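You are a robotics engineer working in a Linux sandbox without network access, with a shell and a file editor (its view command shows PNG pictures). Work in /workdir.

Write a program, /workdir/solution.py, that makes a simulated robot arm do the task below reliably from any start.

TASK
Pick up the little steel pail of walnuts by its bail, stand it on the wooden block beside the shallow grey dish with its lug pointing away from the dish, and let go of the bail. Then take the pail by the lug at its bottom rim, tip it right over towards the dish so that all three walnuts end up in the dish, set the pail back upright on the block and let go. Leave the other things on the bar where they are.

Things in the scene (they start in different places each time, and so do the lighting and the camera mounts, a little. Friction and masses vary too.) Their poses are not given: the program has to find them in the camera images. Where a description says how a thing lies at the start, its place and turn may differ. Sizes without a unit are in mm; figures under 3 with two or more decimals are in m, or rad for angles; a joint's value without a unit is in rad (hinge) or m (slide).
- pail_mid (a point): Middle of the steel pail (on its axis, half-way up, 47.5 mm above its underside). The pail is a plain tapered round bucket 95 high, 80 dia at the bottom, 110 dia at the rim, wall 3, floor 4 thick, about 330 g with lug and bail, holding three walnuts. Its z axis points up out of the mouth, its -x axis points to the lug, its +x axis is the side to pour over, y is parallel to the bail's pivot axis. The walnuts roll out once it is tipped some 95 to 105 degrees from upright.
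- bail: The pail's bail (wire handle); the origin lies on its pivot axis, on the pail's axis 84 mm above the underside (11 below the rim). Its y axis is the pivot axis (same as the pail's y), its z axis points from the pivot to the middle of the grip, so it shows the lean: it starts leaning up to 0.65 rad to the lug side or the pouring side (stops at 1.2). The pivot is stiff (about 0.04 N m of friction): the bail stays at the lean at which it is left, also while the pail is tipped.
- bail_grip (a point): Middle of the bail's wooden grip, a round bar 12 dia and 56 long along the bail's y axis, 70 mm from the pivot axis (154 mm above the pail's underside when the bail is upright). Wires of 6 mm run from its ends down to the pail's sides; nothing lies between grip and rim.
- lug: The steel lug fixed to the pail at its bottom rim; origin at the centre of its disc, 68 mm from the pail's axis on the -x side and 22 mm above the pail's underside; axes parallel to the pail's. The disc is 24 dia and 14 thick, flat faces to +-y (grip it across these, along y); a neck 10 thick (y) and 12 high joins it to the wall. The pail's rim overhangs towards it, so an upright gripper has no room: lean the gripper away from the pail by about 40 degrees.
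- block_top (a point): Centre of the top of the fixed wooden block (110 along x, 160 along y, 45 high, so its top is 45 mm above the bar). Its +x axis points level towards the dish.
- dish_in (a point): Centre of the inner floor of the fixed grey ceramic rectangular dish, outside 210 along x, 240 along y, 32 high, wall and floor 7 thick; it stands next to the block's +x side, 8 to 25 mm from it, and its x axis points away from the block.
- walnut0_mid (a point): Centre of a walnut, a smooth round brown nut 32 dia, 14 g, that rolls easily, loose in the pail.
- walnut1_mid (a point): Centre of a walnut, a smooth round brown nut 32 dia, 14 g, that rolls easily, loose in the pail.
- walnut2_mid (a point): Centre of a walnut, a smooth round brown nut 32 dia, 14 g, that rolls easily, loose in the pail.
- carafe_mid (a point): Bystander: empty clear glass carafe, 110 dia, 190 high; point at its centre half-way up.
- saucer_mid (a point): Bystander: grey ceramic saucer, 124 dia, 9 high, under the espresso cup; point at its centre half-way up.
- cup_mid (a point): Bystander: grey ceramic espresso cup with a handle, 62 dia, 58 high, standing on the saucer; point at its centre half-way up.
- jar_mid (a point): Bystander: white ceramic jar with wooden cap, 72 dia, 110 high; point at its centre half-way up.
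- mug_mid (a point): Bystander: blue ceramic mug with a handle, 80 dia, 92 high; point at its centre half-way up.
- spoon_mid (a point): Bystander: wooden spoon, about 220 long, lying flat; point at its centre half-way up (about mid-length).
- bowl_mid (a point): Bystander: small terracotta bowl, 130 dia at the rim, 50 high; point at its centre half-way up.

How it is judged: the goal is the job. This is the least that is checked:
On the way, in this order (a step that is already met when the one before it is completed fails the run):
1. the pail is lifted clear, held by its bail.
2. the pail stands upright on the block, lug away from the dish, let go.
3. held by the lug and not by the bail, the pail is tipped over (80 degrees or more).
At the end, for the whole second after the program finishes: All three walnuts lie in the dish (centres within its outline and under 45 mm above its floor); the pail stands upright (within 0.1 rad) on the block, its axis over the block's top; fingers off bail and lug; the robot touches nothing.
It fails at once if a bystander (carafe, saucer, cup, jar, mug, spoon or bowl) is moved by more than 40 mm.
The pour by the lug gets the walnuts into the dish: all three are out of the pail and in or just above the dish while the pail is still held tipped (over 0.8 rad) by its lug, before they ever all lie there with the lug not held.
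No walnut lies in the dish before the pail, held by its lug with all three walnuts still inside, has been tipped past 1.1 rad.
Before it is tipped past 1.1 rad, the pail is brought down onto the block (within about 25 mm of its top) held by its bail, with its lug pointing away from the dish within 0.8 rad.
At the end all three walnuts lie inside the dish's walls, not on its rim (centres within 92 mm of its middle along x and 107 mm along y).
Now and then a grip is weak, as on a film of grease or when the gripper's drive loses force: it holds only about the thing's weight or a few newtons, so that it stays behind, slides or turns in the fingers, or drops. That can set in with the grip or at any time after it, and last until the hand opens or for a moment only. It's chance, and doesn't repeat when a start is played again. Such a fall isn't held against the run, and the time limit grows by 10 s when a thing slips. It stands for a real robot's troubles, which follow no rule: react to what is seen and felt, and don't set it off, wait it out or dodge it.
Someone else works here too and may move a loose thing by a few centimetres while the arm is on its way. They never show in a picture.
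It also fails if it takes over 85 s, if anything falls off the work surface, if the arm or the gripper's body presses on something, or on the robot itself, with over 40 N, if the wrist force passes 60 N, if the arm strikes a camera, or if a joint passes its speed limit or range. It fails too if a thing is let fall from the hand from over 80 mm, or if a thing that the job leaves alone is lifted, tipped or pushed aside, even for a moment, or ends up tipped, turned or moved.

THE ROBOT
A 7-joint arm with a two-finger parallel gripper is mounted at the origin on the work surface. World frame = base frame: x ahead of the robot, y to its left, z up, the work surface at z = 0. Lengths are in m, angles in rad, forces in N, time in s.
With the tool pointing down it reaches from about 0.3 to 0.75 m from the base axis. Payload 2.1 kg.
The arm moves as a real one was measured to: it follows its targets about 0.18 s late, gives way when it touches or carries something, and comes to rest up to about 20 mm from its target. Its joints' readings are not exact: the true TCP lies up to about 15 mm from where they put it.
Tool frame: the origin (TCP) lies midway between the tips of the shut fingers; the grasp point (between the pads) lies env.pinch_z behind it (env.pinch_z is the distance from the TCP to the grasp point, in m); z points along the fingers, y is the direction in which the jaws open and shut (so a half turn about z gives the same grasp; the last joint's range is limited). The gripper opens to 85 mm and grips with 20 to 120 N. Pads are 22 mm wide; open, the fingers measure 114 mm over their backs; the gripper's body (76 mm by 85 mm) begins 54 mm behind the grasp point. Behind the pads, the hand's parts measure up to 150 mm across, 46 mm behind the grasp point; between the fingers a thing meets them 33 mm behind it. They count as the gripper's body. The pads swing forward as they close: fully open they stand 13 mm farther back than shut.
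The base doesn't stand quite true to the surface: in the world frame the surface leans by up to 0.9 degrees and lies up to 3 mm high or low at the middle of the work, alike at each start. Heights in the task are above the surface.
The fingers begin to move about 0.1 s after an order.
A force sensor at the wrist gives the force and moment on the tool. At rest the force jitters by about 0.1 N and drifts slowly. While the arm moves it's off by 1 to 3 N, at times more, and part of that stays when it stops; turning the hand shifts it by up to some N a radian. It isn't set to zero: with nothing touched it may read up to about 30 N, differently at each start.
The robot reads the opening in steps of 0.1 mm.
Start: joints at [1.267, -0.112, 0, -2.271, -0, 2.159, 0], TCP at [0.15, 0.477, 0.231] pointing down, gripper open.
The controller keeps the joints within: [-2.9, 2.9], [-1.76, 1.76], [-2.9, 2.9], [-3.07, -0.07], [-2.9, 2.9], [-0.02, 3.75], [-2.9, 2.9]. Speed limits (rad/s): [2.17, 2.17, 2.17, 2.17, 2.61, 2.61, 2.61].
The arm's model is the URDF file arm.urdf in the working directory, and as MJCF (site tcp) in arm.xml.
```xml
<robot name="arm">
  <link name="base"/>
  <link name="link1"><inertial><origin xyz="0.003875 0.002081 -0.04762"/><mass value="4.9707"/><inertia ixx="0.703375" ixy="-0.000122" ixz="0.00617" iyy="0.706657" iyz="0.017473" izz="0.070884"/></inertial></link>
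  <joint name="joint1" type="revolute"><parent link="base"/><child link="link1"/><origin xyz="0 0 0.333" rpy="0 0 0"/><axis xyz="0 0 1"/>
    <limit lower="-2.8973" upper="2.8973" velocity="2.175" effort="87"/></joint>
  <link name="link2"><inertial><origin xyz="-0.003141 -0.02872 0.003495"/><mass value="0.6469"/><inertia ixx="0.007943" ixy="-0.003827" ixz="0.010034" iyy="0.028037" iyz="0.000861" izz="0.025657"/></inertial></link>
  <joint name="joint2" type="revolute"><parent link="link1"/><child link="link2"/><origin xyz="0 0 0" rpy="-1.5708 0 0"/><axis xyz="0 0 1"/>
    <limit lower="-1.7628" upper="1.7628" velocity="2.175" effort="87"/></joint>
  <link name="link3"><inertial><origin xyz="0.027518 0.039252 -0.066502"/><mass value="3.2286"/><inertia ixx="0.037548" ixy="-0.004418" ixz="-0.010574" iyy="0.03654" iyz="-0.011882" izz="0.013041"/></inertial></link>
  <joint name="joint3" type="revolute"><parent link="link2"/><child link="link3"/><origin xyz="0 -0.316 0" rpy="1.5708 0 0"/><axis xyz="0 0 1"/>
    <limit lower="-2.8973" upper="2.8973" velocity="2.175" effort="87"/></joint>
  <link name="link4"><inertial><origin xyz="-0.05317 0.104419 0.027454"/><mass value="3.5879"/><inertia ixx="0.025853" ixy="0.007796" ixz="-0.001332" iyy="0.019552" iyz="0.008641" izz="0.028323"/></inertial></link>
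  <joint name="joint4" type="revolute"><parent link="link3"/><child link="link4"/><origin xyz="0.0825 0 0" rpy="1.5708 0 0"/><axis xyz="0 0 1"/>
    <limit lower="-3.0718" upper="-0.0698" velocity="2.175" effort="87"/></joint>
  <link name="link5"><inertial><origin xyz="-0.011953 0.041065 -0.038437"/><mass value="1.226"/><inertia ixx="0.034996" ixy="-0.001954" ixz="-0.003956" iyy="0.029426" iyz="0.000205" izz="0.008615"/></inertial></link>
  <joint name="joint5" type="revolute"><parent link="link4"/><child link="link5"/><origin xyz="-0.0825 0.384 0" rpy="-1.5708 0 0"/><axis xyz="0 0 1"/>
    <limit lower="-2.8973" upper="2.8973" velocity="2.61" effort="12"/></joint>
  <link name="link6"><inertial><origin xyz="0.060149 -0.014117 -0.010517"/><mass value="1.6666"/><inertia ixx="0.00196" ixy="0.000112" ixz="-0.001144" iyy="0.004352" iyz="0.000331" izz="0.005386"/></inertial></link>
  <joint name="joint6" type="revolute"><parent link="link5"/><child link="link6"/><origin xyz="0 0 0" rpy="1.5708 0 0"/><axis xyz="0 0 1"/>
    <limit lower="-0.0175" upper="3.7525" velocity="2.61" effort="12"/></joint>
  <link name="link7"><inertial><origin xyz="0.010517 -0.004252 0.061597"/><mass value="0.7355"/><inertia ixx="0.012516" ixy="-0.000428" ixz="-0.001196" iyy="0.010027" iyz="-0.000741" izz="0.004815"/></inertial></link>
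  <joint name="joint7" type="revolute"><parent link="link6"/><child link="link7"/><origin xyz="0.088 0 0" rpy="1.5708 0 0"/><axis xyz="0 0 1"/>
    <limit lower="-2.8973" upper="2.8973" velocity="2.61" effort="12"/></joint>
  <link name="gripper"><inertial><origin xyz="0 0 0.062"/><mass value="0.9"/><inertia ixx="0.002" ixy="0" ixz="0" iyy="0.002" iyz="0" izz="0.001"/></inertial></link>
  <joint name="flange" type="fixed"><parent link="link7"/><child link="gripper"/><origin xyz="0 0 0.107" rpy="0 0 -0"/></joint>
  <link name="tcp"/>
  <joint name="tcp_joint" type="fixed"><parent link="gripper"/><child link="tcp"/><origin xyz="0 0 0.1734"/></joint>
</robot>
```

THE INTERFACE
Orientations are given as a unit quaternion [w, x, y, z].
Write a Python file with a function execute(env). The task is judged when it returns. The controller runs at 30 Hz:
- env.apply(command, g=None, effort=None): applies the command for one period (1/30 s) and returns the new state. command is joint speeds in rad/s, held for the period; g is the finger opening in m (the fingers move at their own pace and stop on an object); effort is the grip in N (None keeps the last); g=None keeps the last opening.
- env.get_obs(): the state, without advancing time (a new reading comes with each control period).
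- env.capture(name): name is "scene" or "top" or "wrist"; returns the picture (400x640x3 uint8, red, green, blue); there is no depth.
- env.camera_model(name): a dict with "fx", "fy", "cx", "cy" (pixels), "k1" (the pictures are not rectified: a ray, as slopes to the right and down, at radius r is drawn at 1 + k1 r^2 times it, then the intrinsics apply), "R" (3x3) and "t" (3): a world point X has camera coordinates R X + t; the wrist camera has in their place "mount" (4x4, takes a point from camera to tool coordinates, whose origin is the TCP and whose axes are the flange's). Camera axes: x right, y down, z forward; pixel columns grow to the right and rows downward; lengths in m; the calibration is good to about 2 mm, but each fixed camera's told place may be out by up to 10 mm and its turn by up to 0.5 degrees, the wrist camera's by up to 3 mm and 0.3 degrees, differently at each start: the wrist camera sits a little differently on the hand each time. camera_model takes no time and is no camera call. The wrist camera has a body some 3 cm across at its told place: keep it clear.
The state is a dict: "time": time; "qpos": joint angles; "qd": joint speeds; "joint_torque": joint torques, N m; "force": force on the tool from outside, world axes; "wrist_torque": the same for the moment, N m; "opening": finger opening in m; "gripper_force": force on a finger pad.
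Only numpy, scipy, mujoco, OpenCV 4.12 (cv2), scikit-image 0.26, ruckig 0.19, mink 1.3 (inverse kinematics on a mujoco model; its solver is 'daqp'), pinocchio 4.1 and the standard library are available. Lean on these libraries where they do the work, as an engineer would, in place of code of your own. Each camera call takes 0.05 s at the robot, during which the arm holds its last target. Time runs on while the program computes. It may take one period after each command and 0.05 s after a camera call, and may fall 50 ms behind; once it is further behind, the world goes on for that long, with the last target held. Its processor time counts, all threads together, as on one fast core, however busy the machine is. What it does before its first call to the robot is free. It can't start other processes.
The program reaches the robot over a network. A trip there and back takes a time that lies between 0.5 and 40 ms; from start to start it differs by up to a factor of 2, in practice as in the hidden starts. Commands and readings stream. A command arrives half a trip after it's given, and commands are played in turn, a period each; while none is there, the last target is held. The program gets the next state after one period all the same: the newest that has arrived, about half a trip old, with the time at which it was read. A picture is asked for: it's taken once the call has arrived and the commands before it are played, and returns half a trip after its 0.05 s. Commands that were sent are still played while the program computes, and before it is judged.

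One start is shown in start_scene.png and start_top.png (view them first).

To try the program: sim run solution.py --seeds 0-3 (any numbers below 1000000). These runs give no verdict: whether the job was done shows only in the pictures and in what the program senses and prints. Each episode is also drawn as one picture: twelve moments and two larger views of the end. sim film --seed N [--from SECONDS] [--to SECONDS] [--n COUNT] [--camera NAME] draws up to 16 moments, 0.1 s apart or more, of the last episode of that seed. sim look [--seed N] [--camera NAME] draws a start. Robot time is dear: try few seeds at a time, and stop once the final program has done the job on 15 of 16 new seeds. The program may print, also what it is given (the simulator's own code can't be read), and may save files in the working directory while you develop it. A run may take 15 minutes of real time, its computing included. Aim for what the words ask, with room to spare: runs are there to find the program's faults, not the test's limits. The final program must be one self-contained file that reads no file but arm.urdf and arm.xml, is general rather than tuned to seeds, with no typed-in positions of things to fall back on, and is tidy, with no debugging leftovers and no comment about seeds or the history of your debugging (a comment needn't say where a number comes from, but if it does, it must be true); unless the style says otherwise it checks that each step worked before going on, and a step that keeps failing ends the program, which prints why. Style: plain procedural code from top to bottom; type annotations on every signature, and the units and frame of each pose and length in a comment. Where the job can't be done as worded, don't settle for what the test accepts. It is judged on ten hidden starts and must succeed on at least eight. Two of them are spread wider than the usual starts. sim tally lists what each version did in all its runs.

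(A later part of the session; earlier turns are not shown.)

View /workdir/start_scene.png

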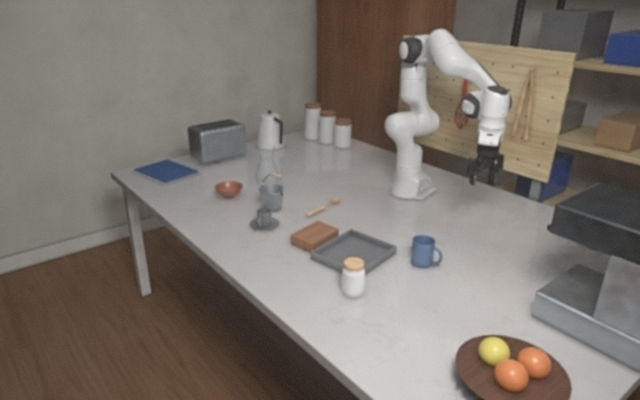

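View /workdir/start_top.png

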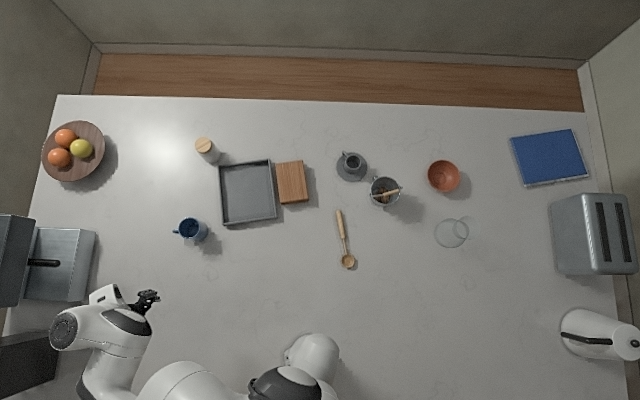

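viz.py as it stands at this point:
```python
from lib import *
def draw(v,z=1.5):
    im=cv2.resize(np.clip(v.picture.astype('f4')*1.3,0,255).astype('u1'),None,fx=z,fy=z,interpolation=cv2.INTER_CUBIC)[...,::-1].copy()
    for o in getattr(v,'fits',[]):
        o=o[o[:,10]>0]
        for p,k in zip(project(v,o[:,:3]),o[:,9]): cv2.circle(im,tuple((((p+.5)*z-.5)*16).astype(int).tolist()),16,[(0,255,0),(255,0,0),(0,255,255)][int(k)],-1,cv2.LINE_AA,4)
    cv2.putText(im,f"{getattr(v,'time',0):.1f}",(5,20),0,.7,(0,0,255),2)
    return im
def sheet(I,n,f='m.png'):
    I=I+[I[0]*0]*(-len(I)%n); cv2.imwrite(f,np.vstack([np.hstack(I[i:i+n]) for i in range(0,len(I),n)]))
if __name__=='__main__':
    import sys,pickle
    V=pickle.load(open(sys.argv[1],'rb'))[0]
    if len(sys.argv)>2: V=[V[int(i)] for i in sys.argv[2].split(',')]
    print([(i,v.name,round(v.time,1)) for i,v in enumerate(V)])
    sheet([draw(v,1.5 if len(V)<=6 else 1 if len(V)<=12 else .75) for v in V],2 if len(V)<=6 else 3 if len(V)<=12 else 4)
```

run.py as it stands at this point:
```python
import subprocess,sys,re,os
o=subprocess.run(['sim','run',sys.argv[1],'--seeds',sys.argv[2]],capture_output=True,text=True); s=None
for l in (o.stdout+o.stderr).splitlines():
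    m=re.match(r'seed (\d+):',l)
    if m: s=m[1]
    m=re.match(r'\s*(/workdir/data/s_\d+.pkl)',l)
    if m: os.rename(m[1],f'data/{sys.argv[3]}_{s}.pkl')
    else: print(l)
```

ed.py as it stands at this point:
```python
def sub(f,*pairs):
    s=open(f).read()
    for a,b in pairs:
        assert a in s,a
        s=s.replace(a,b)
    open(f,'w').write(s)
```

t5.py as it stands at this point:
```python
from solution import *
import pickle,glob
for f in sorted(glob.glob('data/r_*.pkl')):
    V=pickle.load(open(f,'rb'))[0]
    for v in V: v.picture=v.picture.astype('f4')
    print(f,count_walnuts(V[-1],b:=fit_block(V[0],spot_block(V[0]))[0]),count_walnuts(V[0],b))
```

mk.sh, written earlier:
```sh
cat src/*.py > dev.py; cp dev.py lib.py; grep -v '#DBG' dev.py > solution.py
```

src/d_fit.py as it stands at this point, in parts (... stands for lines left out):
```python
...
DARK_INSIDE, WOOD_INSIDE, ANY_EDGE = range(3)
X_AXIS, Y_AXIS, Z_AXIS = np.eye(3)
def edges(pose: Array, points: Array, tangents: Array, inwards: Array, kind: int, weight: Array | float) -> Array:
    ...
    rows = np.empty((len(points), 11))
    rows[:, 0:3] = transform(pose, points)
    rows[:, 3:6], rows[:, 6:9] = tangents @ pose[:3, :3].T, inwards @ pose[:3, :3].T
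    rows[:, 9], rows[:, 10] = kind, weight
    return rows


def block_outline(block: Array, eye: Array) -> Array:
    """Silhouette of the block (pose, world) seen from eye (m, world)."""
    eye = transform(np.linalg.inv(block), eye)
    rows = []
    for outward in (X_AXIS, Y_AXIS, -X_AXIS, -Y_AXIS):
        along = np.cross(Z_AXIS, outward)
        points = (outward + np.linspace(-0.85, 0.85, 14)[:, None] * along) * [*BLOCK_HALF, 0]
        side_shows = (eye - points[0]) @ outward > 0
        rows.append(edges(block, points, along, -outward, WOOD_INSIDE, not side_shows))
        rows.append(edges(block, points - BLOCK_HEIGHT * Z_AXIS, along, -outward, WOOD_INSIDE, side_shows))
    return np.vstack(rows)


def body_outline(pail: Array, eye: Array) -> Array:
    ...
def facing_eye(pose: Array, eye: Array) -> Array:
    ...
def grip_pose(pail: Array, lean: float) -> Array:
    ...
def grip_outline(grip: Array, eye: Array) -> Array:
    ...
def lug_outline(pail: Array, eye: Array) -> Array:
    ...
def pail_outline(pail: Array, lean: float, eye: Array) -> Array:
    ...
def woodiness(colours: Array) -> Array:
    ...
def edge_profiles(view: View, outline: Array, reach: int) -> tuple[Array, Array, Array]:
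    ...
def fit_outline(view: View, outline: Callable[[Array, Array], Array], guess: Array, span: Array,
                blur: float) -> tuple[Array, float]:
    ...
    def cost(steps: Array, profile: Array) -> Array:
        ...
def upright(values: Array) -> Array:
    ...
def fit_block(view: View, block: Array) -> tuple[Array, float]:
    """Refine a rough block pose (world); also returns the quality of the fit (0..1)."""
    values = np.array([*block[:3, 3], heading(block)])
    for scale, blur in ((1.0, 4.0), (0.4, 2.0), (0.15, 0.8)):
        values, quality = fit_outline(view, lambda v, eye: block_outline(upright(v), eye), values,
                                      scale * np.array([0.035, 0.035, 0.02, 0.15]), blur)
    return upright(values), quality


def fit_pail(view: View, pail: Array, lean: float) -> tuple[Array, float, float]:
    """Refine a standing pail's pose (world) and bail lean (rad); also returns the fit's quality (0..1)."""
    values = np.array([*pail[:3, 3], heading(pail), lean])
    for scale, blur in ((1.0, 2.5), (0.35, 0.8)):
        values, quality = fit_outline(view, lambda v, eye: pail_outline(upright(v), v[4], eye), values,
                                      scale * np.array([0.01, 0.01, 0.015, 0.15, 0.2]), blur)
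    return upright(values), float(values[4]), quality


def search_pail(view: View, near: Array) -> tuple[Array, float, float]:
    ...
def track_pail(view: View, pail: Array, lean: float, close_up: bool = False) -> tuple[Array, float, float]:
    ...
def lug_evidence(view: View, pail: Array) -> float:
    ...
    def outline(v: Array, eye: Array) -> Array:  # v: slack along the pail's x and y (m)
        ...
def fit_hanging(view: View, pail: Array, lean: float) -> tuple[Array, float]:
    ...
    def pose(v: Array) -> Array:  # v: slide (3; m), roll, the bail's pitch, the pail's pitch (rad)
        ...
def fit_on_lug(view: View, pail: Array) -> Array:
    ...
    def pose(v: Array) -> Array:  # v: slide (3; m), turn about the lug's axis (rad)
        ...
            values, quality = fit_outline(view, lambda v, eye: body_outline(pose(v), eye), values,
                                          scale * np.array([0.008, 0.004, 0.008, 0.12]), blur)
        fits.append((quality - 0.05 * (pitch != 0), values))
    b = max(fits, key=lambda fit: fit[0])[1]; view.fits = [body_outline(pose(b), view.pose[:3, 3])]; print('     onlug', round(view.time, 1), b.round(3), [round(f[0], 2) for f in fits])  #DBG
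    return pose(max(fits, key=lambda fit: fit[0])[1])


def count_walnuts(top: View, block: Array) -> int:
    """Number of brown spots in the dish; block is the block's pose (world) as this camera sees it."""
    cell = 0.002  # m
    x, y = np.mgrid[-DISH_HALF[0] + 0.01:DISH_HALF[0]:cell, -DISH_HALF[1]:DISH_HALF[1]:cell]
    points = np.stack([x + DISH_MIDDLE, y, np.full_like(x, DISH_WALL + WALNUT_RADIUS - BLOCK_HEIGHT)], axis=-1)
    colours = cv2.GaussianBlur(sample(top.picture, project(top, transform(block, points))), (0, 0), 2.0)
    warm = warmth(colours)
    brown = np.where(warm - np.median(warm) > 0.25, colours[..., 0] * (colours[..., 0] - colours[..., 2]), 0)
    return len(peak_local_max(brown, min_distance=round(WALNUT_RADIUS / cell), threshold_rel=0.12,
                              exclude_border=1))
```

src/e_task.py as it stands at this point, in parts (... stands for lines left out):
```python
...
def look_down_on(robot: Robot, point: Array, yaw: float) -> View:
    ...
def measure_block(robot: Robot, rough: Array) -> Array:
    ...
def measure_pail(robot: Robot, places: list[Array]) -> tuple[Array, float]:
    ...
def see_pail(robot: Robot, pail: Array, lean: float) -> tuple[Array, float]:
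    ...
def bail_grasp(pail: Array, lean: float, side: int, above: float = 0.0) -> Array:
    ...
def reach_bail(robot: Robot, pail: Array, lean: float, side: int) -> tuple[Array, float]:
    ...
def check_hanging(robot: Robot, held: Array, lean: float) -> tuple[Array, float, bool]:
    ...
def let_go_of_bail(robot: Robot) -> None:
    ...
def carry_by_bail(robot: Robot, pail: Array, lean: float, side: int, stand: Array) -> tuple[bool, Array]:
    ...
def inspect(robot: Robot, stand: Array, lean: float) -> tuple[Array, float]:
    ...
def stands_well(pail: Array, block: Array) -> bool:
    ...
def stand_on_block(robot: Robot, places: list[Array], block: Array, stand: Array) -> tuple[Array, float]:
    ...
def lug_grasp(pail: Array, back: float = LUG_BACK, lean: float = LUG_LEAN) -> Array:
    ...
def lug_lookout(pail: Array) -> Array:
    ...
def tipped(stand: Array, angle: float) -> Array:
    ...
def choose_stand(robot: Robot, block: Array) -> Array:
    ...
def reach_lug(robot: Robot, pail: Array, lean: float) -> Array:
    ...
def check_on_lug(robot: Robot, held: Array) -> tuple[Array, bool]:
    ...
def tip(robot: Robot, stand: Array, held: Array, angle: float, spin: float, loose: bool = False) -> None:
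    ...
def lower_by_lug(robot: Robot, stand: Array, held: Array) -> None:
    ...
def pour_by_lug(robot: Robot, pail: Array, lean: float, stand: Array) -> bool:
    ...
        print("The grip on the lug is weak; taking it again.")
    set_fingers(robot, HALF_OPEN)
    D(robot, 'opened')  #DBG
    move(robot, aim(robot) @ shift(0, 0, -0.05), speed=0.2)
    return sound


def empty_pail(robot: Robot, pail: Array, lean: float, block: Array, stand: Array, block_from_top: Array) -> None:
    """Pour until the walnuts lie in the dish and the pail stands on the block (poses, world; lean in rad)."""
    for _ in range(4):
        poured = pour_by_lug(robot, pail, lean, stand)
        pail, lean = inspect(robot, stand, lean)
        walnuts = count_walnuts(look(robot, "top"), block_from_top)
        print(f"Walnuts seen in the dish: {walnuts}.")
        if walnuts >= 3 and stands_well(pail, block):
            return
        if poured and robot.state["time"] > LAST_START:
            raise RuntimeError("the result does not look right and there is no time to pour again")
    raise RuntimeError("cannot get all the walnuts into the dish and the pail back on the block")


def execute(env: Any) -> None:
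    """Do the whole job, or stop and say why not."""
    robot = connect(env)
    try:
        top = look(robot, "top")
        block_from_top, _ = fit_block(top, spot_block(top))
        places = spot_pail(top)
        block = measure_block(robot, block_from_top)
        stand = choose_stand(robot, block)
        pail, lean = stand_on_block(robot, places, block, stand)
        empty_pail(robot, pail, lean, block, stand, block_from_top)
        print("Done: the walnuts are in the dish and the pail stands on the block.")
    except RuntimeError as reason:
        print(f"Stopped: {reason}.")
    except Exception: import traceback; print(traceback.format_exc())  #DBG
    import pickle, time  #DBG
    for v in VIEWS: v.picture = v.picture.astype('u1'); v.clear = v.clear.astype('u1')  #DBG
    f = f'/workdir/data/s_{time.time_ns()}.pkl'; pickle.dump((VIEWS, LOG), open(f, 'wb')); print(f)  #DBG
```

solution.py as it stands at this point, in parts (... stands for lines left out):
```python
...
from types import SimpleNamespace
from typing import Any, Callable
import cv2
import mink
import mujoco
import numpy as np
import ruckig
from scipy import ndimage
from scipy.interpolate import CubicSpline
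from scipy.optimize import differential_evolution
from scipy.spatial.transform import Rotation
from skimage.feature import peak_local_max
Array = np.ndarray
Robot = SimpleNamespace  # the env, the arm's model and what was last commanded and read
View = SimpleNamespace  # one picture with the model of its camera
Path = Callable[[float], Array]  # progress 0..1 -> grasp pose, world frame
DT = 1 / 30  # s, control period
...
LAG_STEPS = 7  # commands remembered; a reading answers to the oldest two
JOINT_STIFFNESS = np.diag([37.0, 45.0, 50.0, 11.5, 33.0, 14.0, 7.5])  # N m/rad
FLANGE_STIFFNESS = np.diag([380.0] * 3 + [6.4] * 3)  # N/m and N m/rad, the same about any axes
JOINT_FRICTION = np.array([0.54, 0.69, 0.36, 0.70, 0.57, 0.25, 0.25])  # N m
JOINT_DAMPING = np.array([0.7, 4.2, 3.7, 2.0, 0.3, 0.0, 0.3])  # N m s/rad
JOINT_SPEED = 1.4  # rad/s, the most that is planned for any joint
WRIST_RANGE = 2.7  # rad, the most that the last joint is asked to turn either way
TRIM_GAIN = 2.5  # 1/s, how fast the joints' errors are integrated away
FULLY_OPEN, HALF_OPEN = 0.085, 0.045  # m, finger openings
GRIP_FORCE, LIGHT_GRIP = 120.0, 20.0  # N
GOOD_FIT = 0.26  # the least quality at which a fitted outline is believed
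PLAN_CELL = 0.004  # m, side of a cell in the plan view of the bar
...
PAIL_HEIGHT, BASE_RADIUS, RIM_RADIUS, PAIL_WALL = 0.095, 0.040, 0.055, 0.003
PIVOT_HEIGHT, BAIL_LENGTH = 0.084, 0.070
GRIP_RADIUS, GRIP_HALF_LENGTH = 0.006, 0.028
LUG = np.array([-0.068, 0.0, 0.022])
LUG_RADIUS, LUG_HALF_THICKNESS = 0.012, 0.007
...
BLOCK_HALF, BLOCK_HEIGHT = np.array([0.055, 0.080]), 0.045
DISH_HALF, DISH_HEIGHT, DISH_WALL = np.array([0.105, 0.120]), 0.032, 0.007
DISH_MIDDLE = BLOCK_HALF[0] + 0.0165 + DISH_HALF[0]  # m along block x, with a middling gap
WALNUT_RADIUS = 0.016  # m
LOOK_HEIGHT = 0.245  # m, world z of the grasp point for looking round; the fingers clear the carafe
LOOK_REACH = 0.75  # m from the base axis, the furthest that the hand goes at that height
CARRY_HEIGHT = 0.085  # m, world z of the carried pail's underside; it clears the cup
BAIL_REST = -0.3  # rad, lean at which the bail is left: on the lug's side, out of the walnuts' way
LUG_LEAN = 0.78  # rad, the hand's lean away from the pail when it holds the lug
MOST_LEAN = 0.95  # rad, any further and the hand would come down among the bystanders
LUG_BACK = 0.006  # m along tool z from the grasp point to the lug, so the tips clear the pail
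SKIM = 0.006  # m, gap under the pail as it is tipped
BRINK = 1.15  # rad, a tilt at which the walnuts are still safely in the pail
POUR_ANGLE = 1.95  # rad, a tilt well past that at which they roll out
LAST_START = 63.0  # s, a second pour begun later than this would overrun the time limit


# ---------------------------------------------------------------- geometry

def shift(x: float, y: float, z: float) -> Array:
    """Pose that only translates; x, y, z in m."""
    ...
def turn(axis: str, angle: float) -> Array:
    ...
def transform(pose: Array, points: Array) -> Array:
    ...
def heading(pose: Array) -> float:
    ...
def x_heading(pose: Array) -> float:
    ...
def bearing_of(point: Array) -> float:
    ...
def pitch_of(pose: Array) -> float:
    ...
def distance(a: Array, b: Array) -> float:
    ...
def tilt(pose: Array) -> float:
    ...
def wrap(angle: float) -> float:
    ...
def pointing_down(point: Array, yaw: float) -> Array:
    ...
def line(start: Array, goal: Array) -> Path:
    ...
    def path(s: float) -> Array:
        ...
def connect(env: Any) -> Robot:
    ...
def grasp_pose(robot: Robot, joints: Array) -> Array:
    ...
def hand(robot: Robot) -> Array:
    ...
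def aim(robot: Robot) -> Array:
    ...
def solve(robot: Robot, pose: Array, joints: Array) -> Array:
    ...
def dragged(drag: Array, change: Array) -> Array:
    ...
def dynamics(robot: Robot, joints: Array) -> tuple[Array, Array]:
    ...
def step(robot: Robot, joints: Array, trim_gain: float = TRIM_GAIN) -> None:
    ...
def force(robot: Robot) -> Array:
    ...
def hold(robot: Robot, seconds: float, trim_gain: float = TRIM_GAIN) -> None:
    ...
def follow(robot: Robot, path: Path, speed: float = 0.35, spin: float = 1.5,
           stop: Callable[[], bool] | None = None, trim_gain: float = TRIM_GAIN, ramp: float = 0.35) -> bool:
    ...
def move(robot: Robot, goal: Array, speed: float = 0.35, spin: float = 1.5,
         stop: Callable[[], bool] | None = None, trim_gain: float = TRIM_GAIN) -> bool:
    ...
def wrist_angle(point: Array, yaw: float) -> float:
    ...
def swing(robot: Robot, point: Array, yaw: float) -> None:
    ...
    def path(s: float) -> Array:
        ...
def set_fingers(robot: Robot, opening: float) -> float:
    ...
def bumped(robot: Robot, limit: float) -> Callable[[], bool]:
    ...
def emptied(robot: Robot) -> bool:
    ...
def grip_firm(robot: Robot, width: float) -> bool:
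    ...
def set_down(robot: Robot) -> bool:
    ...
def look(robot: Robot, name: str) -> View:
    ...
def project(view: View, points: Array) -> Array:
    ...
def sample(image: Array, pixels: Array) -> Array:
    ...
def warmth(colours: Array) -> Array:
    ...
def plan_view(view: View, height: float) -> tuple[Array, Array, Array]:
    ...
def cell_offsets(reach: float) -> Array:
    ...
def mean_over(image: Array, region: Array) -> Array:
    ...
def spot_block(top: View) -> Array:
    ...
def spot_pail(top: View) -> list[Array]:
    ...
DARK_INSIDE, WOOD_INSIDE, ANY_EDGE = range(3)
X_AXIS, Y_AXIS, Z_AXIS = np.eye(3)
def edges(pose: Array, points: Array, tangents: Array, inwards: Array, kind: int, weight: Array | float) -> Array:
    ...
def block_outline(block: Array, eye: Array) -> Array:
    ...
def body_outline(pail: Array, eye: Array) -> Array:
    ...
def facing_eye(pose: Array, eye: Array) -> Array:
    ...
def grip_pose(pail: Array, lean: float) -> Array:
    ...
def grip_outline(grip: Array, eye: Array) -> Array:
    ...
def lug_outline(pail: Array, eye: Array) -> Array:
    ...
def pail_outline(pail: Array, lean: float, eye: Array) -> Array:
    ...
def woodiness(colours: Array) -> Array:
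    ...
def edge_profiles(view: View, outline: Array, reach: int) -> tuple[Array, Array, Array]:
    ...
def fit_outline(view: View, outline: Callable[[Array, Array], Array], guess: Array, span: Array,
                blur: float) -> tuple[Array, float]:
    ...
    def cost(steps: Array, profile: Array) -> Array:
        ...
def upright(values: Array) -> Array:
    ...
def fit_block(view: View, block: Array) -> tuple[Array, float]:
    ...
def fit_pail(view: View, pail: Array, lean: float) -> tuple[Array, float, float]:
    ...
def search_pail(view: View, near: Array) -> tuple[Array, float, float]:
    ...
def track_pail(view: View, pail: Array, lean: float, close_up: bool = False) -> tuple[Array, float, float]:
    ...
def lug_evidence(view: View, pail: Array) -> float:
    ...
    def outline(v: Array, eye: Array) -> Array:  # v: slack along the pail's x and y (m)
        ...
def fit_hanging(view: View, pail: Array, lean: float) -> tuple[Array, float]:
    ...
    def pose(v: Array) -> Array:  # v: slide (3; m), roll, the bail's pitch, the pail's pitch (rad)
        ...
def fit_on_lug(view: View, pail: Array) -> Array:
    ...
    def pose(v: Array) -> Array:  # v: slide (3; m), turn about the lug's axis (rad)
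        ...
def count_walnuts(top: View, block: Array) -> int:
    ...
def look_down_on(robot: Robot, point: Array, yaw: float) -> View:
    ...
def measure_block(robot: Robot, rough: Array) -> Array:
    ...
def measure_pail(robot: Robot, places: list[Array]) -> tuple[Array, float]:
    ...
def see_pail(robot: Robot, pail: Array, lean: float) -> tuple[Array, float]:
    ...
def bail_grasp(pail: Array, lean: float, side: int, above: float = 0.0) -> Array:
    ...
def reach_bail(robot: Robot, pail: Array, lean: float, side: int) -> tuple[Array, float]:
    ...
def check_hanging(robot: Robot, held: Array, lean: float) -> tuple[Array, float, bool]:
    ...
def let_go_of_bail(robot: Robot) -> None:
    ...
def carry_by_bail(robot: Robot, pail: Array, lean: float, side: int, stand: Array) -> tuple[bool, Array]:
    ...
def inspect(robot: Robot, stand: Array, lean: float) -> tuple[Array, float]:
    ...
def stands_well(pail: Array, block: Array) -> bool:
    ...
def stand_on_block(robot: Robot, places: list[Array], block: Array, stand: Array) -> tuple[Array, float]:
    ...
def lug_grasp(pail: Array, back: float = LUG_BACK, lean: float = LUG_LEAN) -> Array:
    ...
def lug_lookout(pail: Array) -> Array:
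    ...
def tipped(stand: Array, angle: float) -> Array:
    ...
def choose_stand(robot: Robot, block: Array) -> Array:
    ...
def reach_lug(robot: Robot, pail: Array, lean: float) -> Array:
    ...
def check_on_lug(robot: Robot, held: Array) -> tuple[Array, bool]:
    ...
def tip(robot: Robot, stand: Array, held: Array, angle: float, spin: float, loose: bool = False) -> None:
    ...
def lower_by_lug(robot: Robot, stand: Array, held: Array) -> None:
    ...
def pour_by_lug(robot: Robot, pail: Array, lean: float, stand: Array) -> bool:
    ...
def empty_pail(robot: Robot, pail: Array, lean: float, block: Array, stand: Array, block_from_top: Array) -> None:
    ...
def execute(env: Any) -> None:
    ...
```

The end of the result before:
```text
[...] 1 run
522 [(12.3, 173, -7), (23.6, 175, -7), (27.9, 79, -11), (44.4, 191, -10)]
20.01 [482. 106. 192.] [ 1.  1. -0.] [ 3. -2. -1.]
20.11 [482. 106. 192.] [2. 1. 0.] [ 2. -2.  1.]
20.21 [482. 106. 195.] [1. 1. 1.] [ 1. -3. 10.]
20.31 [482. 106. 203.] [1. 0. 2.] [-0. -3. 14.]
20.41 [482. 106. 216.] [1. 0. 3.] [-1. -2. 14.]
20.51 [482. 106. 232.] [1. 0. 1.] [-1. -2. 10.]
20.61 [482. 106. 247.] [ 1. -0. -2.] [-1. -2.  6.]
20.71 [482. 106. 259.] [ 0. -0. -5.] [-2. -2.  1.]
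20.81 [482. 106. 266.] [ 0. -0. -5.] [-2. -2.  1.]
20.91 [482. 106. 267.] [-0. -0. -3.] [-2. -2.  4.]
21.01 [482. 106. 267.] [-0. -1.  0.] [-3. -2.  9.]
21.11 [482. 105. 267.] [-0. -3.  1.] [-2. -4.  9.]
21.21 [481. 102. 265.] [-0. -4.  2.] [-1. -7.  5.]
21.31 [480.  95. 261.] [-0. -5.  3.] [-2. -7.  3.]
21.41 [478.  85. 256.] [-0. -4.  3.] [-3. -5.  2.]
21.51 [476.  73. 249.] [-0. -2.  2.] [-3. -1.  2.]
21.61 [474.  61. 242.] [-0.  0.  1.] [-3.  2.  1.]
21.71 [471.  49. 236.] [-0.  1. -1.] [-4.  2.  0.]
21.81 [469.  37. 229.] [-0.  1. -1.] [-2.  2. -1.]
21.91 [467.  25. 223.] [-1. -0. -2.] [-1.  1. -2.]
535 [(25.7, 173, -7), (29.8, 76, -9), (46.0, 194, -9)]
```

```bash
cd /workdir; grep -nE "DBG|\bD\(|VIEWS|LOG|seed" solution.py; awk 'length>120' solution.py; cat -s solution.py | diff - solution.py | grep -c '^>' ; python - <<'E'
import re,ast
s=open('solution.py').read(); print(len(re.findall(r'\n{4,}',s)), re.findall(r'[^\n]\n\n?def \w+',s))
for n in ast.walk(ast.parse(s)):
    if isinstance(n,ast.FunctionDef):
        if n.returns is None or any(a.annotation is None for a in n.args.args): print('untyped',n.name)
        if len(re.findall(r'\b'+n.name+r'\b',s))<2: print('unused',n.name)
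for c in set(re.findall(r'\b[A-Z][A-Z_]{2,}\b',s)):
    if s.count(c)<2: print('unused',c)
E
sim run solution.py --seeds 1000-1003 | tee f1.txt; cp $(grep -o '/workdir.*png' f1.txt | head -1) m.png
```

View /workdir/m.png

```text
578:                                  popsize=12, tol=2e-3, polish=False, vectorized=True, updating="deferred", seed=0).x
84
0 ['y\n\ndef shift', 'm\n\ndef connect', 's\n\ndef look', 's\n\ndef look_down_on', 'l\n\ndef bail_grasp', 'g\n\ndef lug_grasp']
unused execute
unused BORDER_REPLICATE
unused TCP
unused INTER_LINEAR
unused BORDER_CONSTANT
unused MORPH_CLOSE
seed 1000: ran (47.49 s, 3.55 s of it while the program computed)
  peaks (forces smoothed over 0.04 s; joint_speed as a share of its limit): {'wrist_N': 5.12, 'joint_speed': 0.53}
  printed:
    Walnuts seen in the dish: 3.
    Done: the walnuts are in the dish and the pail stands on the block.
seed 1001: ran (46.56 s, 3.46 s of it while the program computed)
  peaks (forces smoothed over 0.04 s; joint_speed as a share of its limit): {'wrist_N': 4.11, 'joint_speed': 0.54}
  printed:
    Walnuts seen in the dish: 3.
    Done: the walnuts are in the dish and the pail stands on the block.
seed 1002: ran (58.18 s, 4.23 s of it while the program computed)
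  peaks (forces smoothed over 0.04 s; joint_speed as a share of its limit): {'wrist_N': 4.47, 'joint_speed': 0.55}
  printed:
    Walnuts seen in the dish: 3.
    Done: the walnuts are in the dish and the pail stands on the block.
seed 1003: ran (47.03 s, 3.42 s of it while the program computed)
  peaks (forces smoothed over 0.04 s; joint_speed as a share of its limit): {'wrist_N': 4.88, 'joint_speed': 0.53}
  printed:
    Walnuts seen in the dish: 3.
    Done: the walnuts are in the dish and the pail stands on the block.
seed 1000 drawn, picture: /workdir/pics/film_46_1000.png
seed 1001 drawn, picture: /workdir/pics/film_46_1001.png
seed 1002 drawn, picture: /workdir/pics/film_46_1002.png
seed 1003 drawn, picture: /workdir/pics/film_46_1003.png
4 run
```

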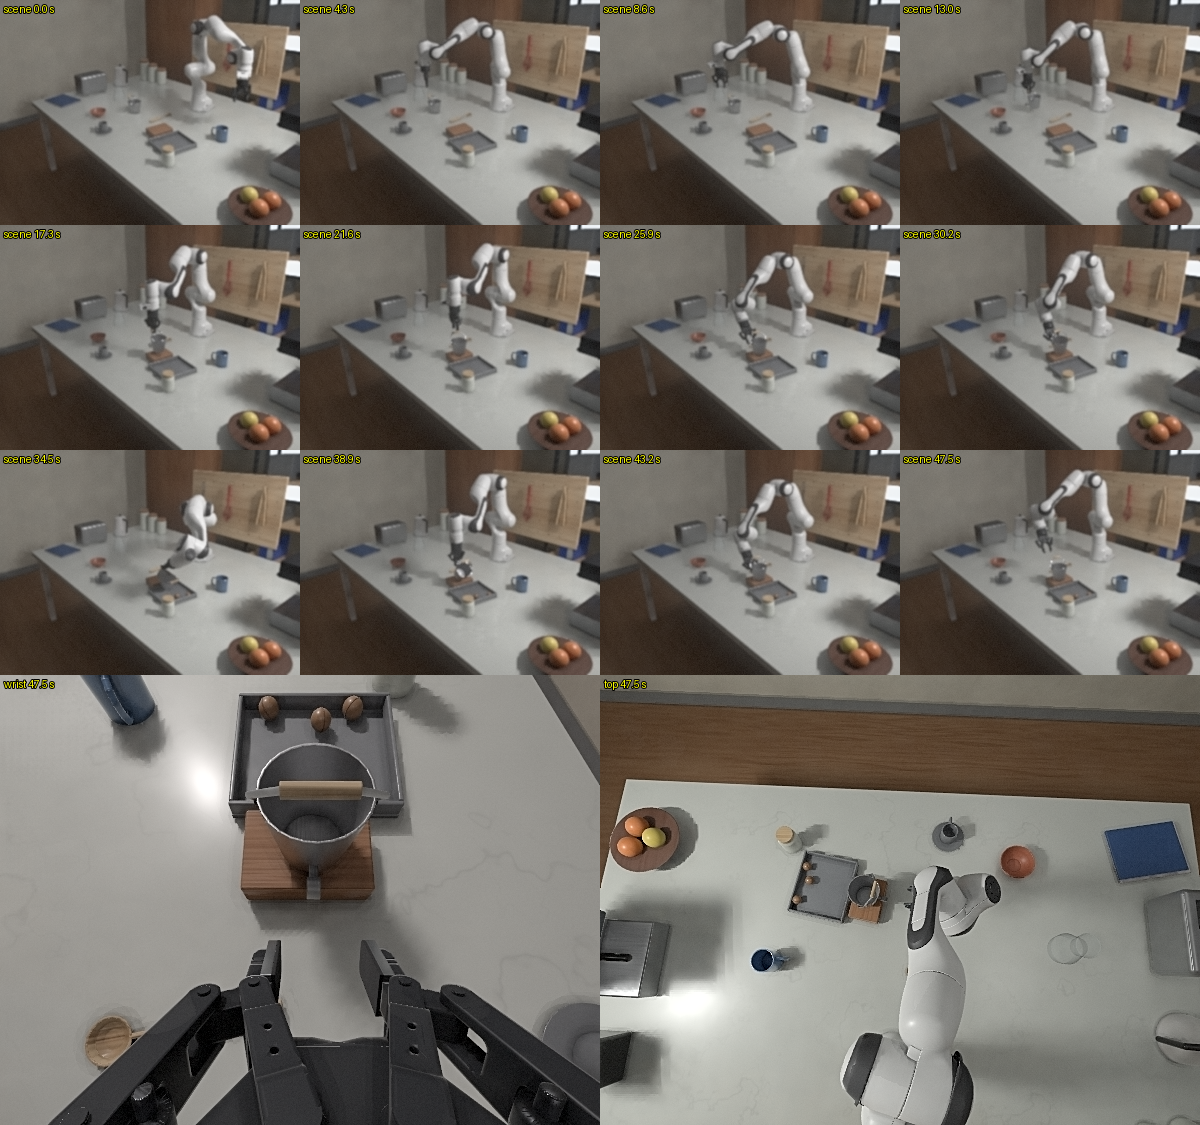

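```bash
cd /workdir; for r in 1004-1007 1008-1011 1012-1015; do sim run solution.py --seeds $r > f.txt; cat f.txt >> f1.txt; grep -vE "drawn|printed" f.txt | sed 's/peaks (.*): //'; [ $(grep -c Done f.txt) = 4 ] || break; done
python -c "
from viz import *
import re
sheet([cv2.resize(cv2.imread(f)[675:1000,130:1130],None,fx=.64,fy=.64,interpolation=cv2.INTER_AREA) for f in re.findall(r'/workdir\S+png',open('f1.txt').read())],3)"
```

View /workdir/m.png

```text
seed 1004: ran (44.75 s, 3.55 s of it while the program computed)
  {'wrist_N': 5.12, 'joint_speed': 0.52}
    Walnuts seen in the dish: 3.
    Done: the walnuts are in the dish and the pail stands on the block.
seed 1005: ran (68.58 s, 5.02 s of it while the program computed)
  {'wrist_N': 4.28, 'joint_speed': 0.55}
    The bail slipped; taking it again.
    Walnuts seen in the dish: 3.
    Done: the walnuts are in the dish and the pail stands on the block.
seed 1006: ran (45.27 s, 3.52 s of it while the program computed)
  {'wrist_N': 4.33, 'joint_speed': 0.42}
    Walnuts seen in the dish: 3.
    Done: the walnuts are in the dish and the pail stands on the block.
seed 1007: ran (73.48 s, 5.19 s of it while the program computed)
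  {'wrist_N': 4.35, 'joint_speed': 0.55}
    Walnuts seen in the dish: 2.
    Walnuts seen in the dish: 2.
    Stopped: the result does not look right and there is no time to pour again.
4 run
```

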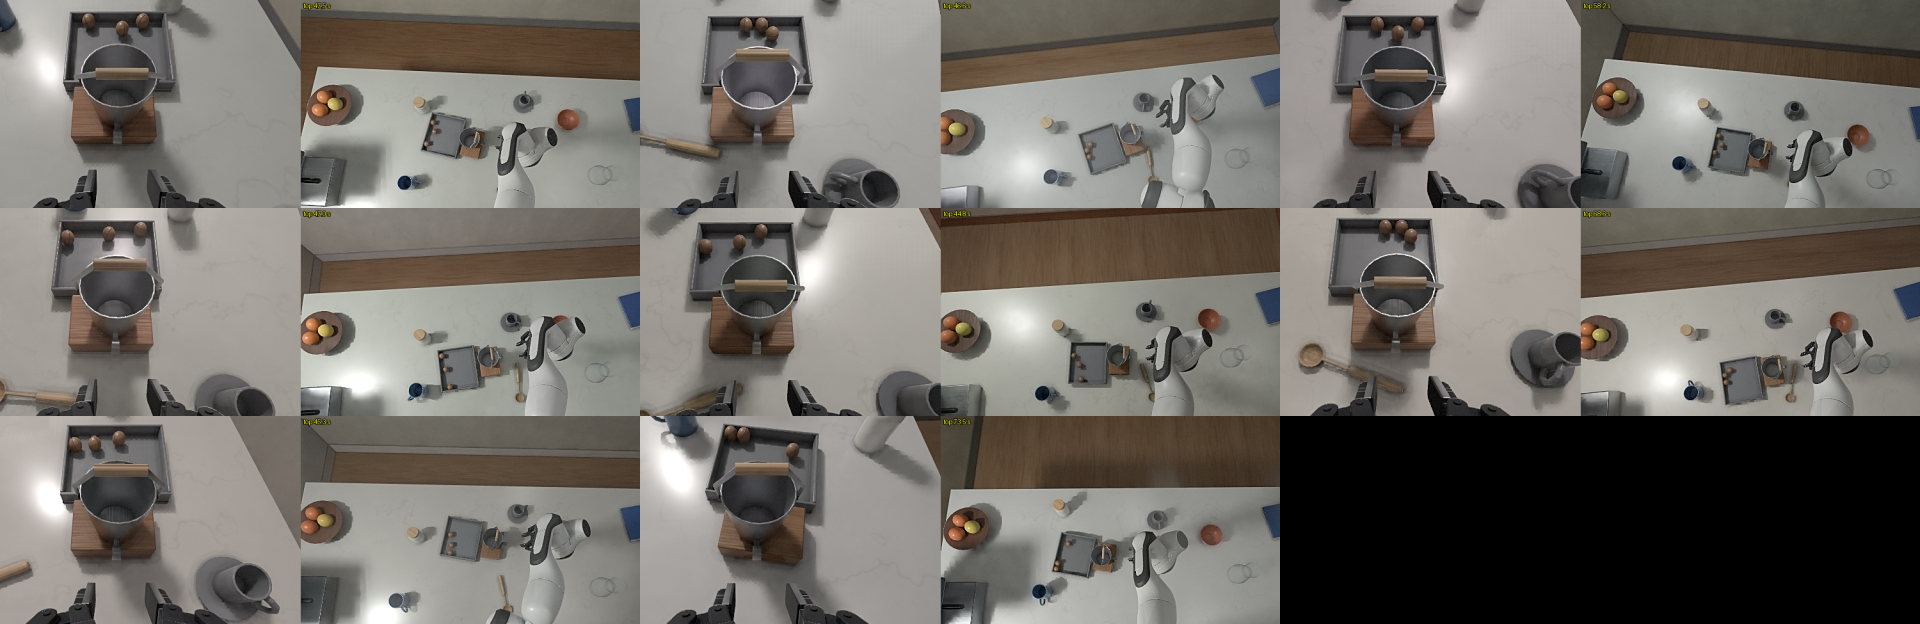

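```bash
cd /workdir; cp $(sim film --seed 1005 --from 12 --to 27 --n 16 --camera wrist | grep -o '/workdir.*png') m0.png; sed 's/LAST_START = 63.0/LAST_START = 1.0/' dev.py > dev1.py; python run.py dev1.py 1007 r | tail -5; python - <<'E'
from viz import *
import pickle
V=pickle.load(open('data/r_1007.pkl','rb'))[0]
for v in V: v.picture=v.picture.astype('f4')
B=fit_block(V[0],spot_block(V[0]))[0]; W=fit_block(V[1],B)[0]; I=[]
for v,b in ((V[-1],B),(V[-2],W)):
    x,y=np.mgrid[-.14:.14:.0005,-.15:.15:.0005]
    i=sample(v.picture,project(v,transform(b,np.stack([x+DISH_MIDDLE,y,x*0-.022],-1))))[...,::-1].astype('u1').copy(); cv2.rectangle(i,(60,90),(540,490),(0,255,0)); I.append(i)
sheet(I,2)
E
```

View /workdir/m0.png

View /workdir/m.png

```text
         track 50.3 [0.5435 0.1776 0.041 ] 1.51 -0.25 [0.6, 0.6, 0.6]
    Walnuts seen in the dish: 2.
    Stopped: the result does not look right and there is no time to pour again.
seed 1007 drawn, picture: /workdir/pics/film_51_1007.png
1 run
block score 1.6999718
```

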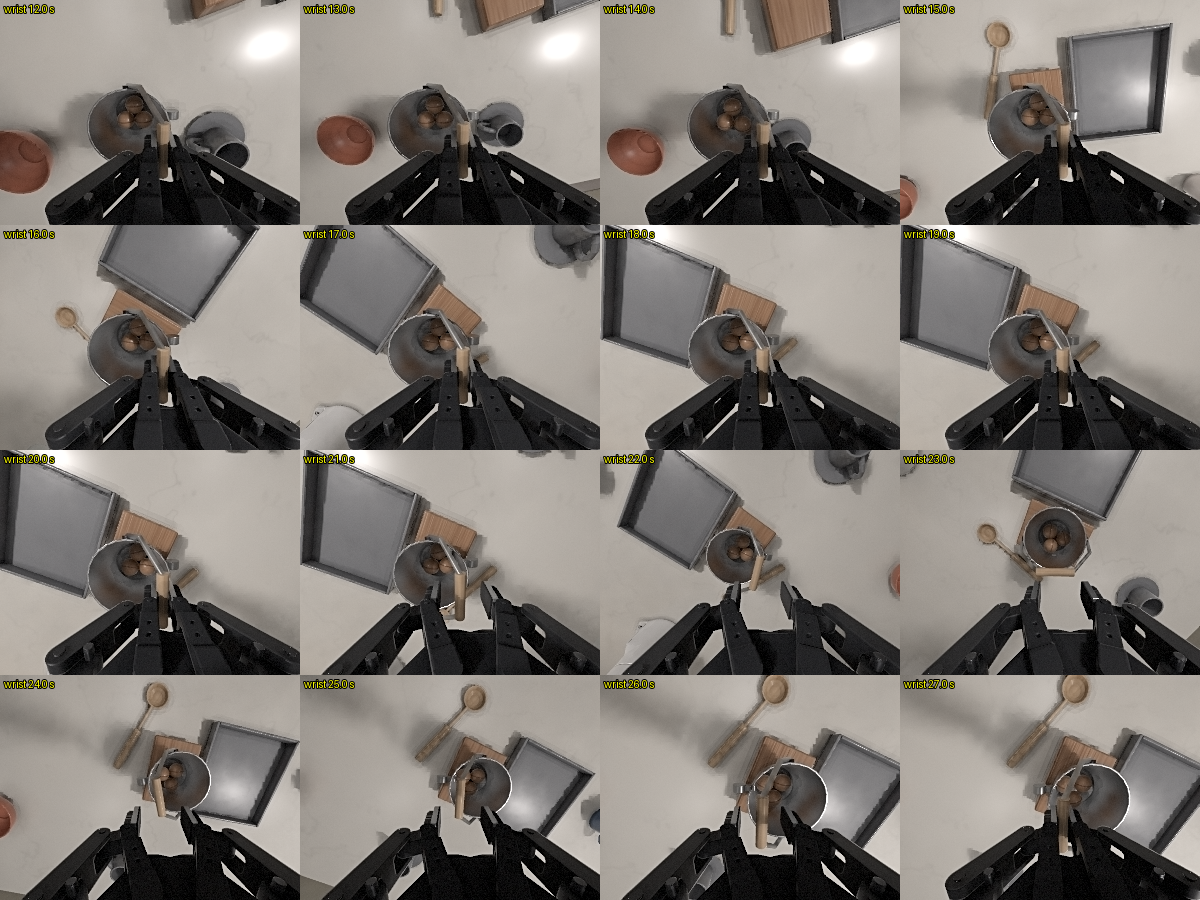

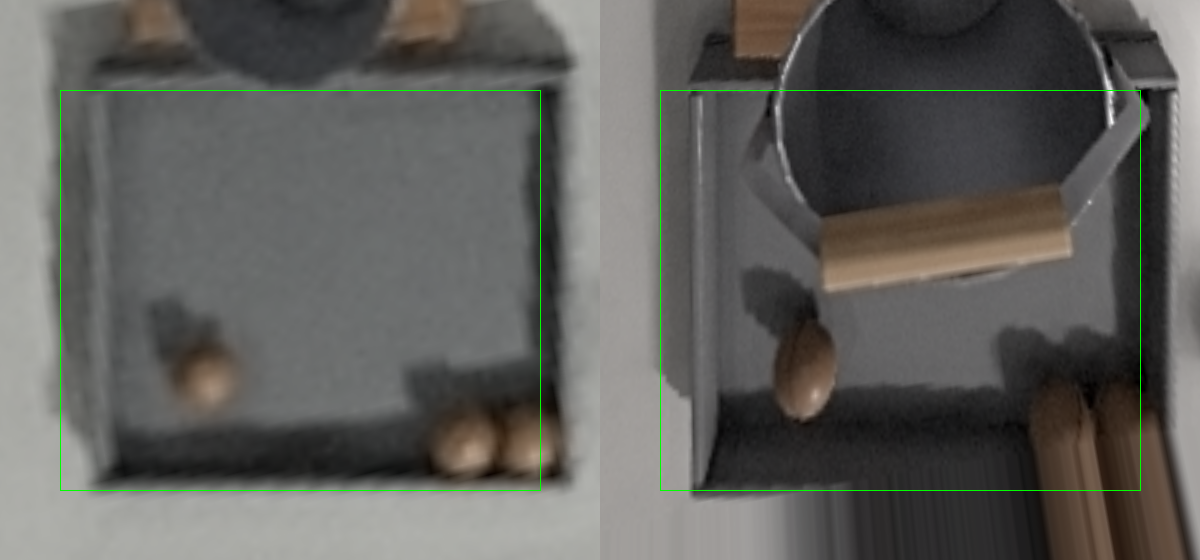

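```bash
cd /workdir; cp $(sim film --seed 1005 --from 26.8 --to 32.8 --n 16 --camera wrist | grep -o '/workdir.*png') m0.png; python - <<'E'
from ed import sub
sub('src/d_fit.py',('''def block_outline(block: Array, eye: Array) -> Array:
    """Silhouette of the block (pose, world) seen from eye (m, world)."""
    eye = transform(np.linalg.inv(block), eye)''','''def box_outline(box: Array, half: Array, height: float, kind: int, eye: Array) -> Array:
    """Silhouette of a box (pose of its top, world; half sides and height in m) seen from eye (m, world)."""
    eye = transform(np.linalg.inv(box), eye)'''),("[*BLOCK_HALF, 0]","[*half, 0]"),
("edges(block, points, along, -outward, WOOD_INSIDE","edges(box, points, along, -outward, kind"),("edges(block, points - BLOCK_HEIGHT * Z_AXIS, along, -outward, WOOD_INSIDE","edges(box, points - height * Z_AXIS, along, -outward, kind"),
('''    values = np.array([*block[:3, 3], heading(block)])
''','''    def outline(v: Array, eye: Array) -> Array:  # v: x, y, z (m, world) and yaw (rad)
        return box_outline(upright(v), BLOCK_HALF, BLOCK_HEIGHT, WOOD_INSIDE, eye)

    values = np.array([*block[:3, 3], heading(block)])
'''),("""lambda v, eye: block_outline(upright(v), eye), values,
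                                      scale""","outline, values, scale"),
("def fit_pail(",'''def fit_dish(view: View, block: Array) -> Array:
    """Pose (world) of the middle of the dish, level with its rim, beside the block (pose, world)."""
    beside = block @ shift(DISH_MIDDLE, 0, DISH_HEIGHT - BLOCK_HEIGHT)

    def outline(v: Array, eye: Array) -> Array:  # v: offset along the block's x and y (m)
        return box_outline(beside @ shift(*v, 0), DISH_HALF, DISH_HEIGHT, DARK_INSIDE, eye)

    offset, _ = fit_outline(view, outline, np.zeros(2), np.array([0.012, 0.035]), 1.0)
    return beside @ shift(*offset, 0)


def fit_pail('''),
('''top: View, block: Array) -> int:
    """Number of brown spots in the dish; block is the block's pose (world) as this camera sees it."""
    cell = 0.002  # m
    x, y = np.mgrid[-DISH_HALF[0] + 0.01:DISH_HALF[0]:cell, -DISH_HALF[1]:DISH_HALF[1]:cell]
    points = np.stack([x + DISH_MIDDLE, y, np.full_like(x, DISH_WALL + WALNUT_RADIUS - BLOCK_HEIGHT)], axis=-1)
''','''top: View, dish: Array) -> int:
    """Number of brown spots in the dish; its pose (world) is the one fitted in this camera's pictures."""
    cell = 0.002  # m
    x, y = np.mgrid[-DISH_HALF[0]:DISH_HALF[0]:cell, -DISH_HALF[1]:DISH_HALF[1]:cell]
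    points = np.stack([x, y, np.full_like(x, DISH_WALL + WALNUT_RADIUS - DISH_HEIGHT)], axis=-1)
'''),("transform(block, points)","transform(dish, points)"),(", seed=0)",", rng=0)"))
sub('src/e_task.py',("        block_from_top, _ = fit_block(top, spot_block(top))\n","        rough_block, _ = fit_block(top, spot_block(top))\n        dish = fit_dish(top, rough_block)\n"),("measure_block(robot, block_from_top)","measure_block(robot, rough_block)"),("block_from_top","dish"))
sub('src/a_base.py',("LAST_START = 63.0","LAST_START = 58.0"))
E
sh mk.sh; cat > t5.py <<'E'
from solution import *
import pickle,glob
for f in sorted(glob.glob('data/[rA-F]_*.pkl')):
    V=pickle.load(open(f,'rb'))[0]
    for v in V: v.picture=v.picture.astype('f4')
    b=fit_block(V[0],spot_block(V[0]))[0]; d=fit_dish(V[0],b)
    print(f,[count_walnuts(v,d) for v in V if v.name=='top'],((np.linalg.inv(b)@d)[:2,3]*1e3).round())
E
python t5.py
```

View /workdir/m0.png

```text
data/A_7.pkl [0, 3] [165.  13.]
data/B_9.pkl [0, 3] [173.  21.]
data/C_10.pkl [0, 3] [169. -12.]
data/C_8.pkl [0, 1, 3] [180.   0.]
data/D_2.pkl [0, 3] [169.   8.]
data/E_11.pkl [0, 3] [165.  17.]
data/F_12.pkl [0, 0, 3] [165.  -8.]
data/r_0.pkl [0, 1, 2, 3, 3] [177.  12.]
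data/r_1.pkl [0, 1, 2, 3, 3] [173.   4.]
data/r_1007.pkl [0, 3] [168.   8.]
data/r_2.pkl [0, 3] [169.   8.]
data/r_3.pkl [0, 3] [165.  -8.]
data/r_4.pkl [0, 3] [168.   4.]
data/r_5.pkl [0, 3] [165.   4.]
data/r_508.pkl [0, 3] [165.  -8.]
data/r_515.pkl [0, 3] [177.  16.]
data/r_522.pkl [0, 2] [173.   4.]
data/r_525.pkl [0, 3] [169.  21.]
data/r_535.pkl [0, 3] [165.  -0.]
data/r_6.pkl [0, 3] [177.  -4.]
data/r_7.pkl [0, 3] [165.  13.]
data/r_8.pkl [0, 3] [180.   0.]
data/r_9.pkl [0, 3] [173.  21.]
```

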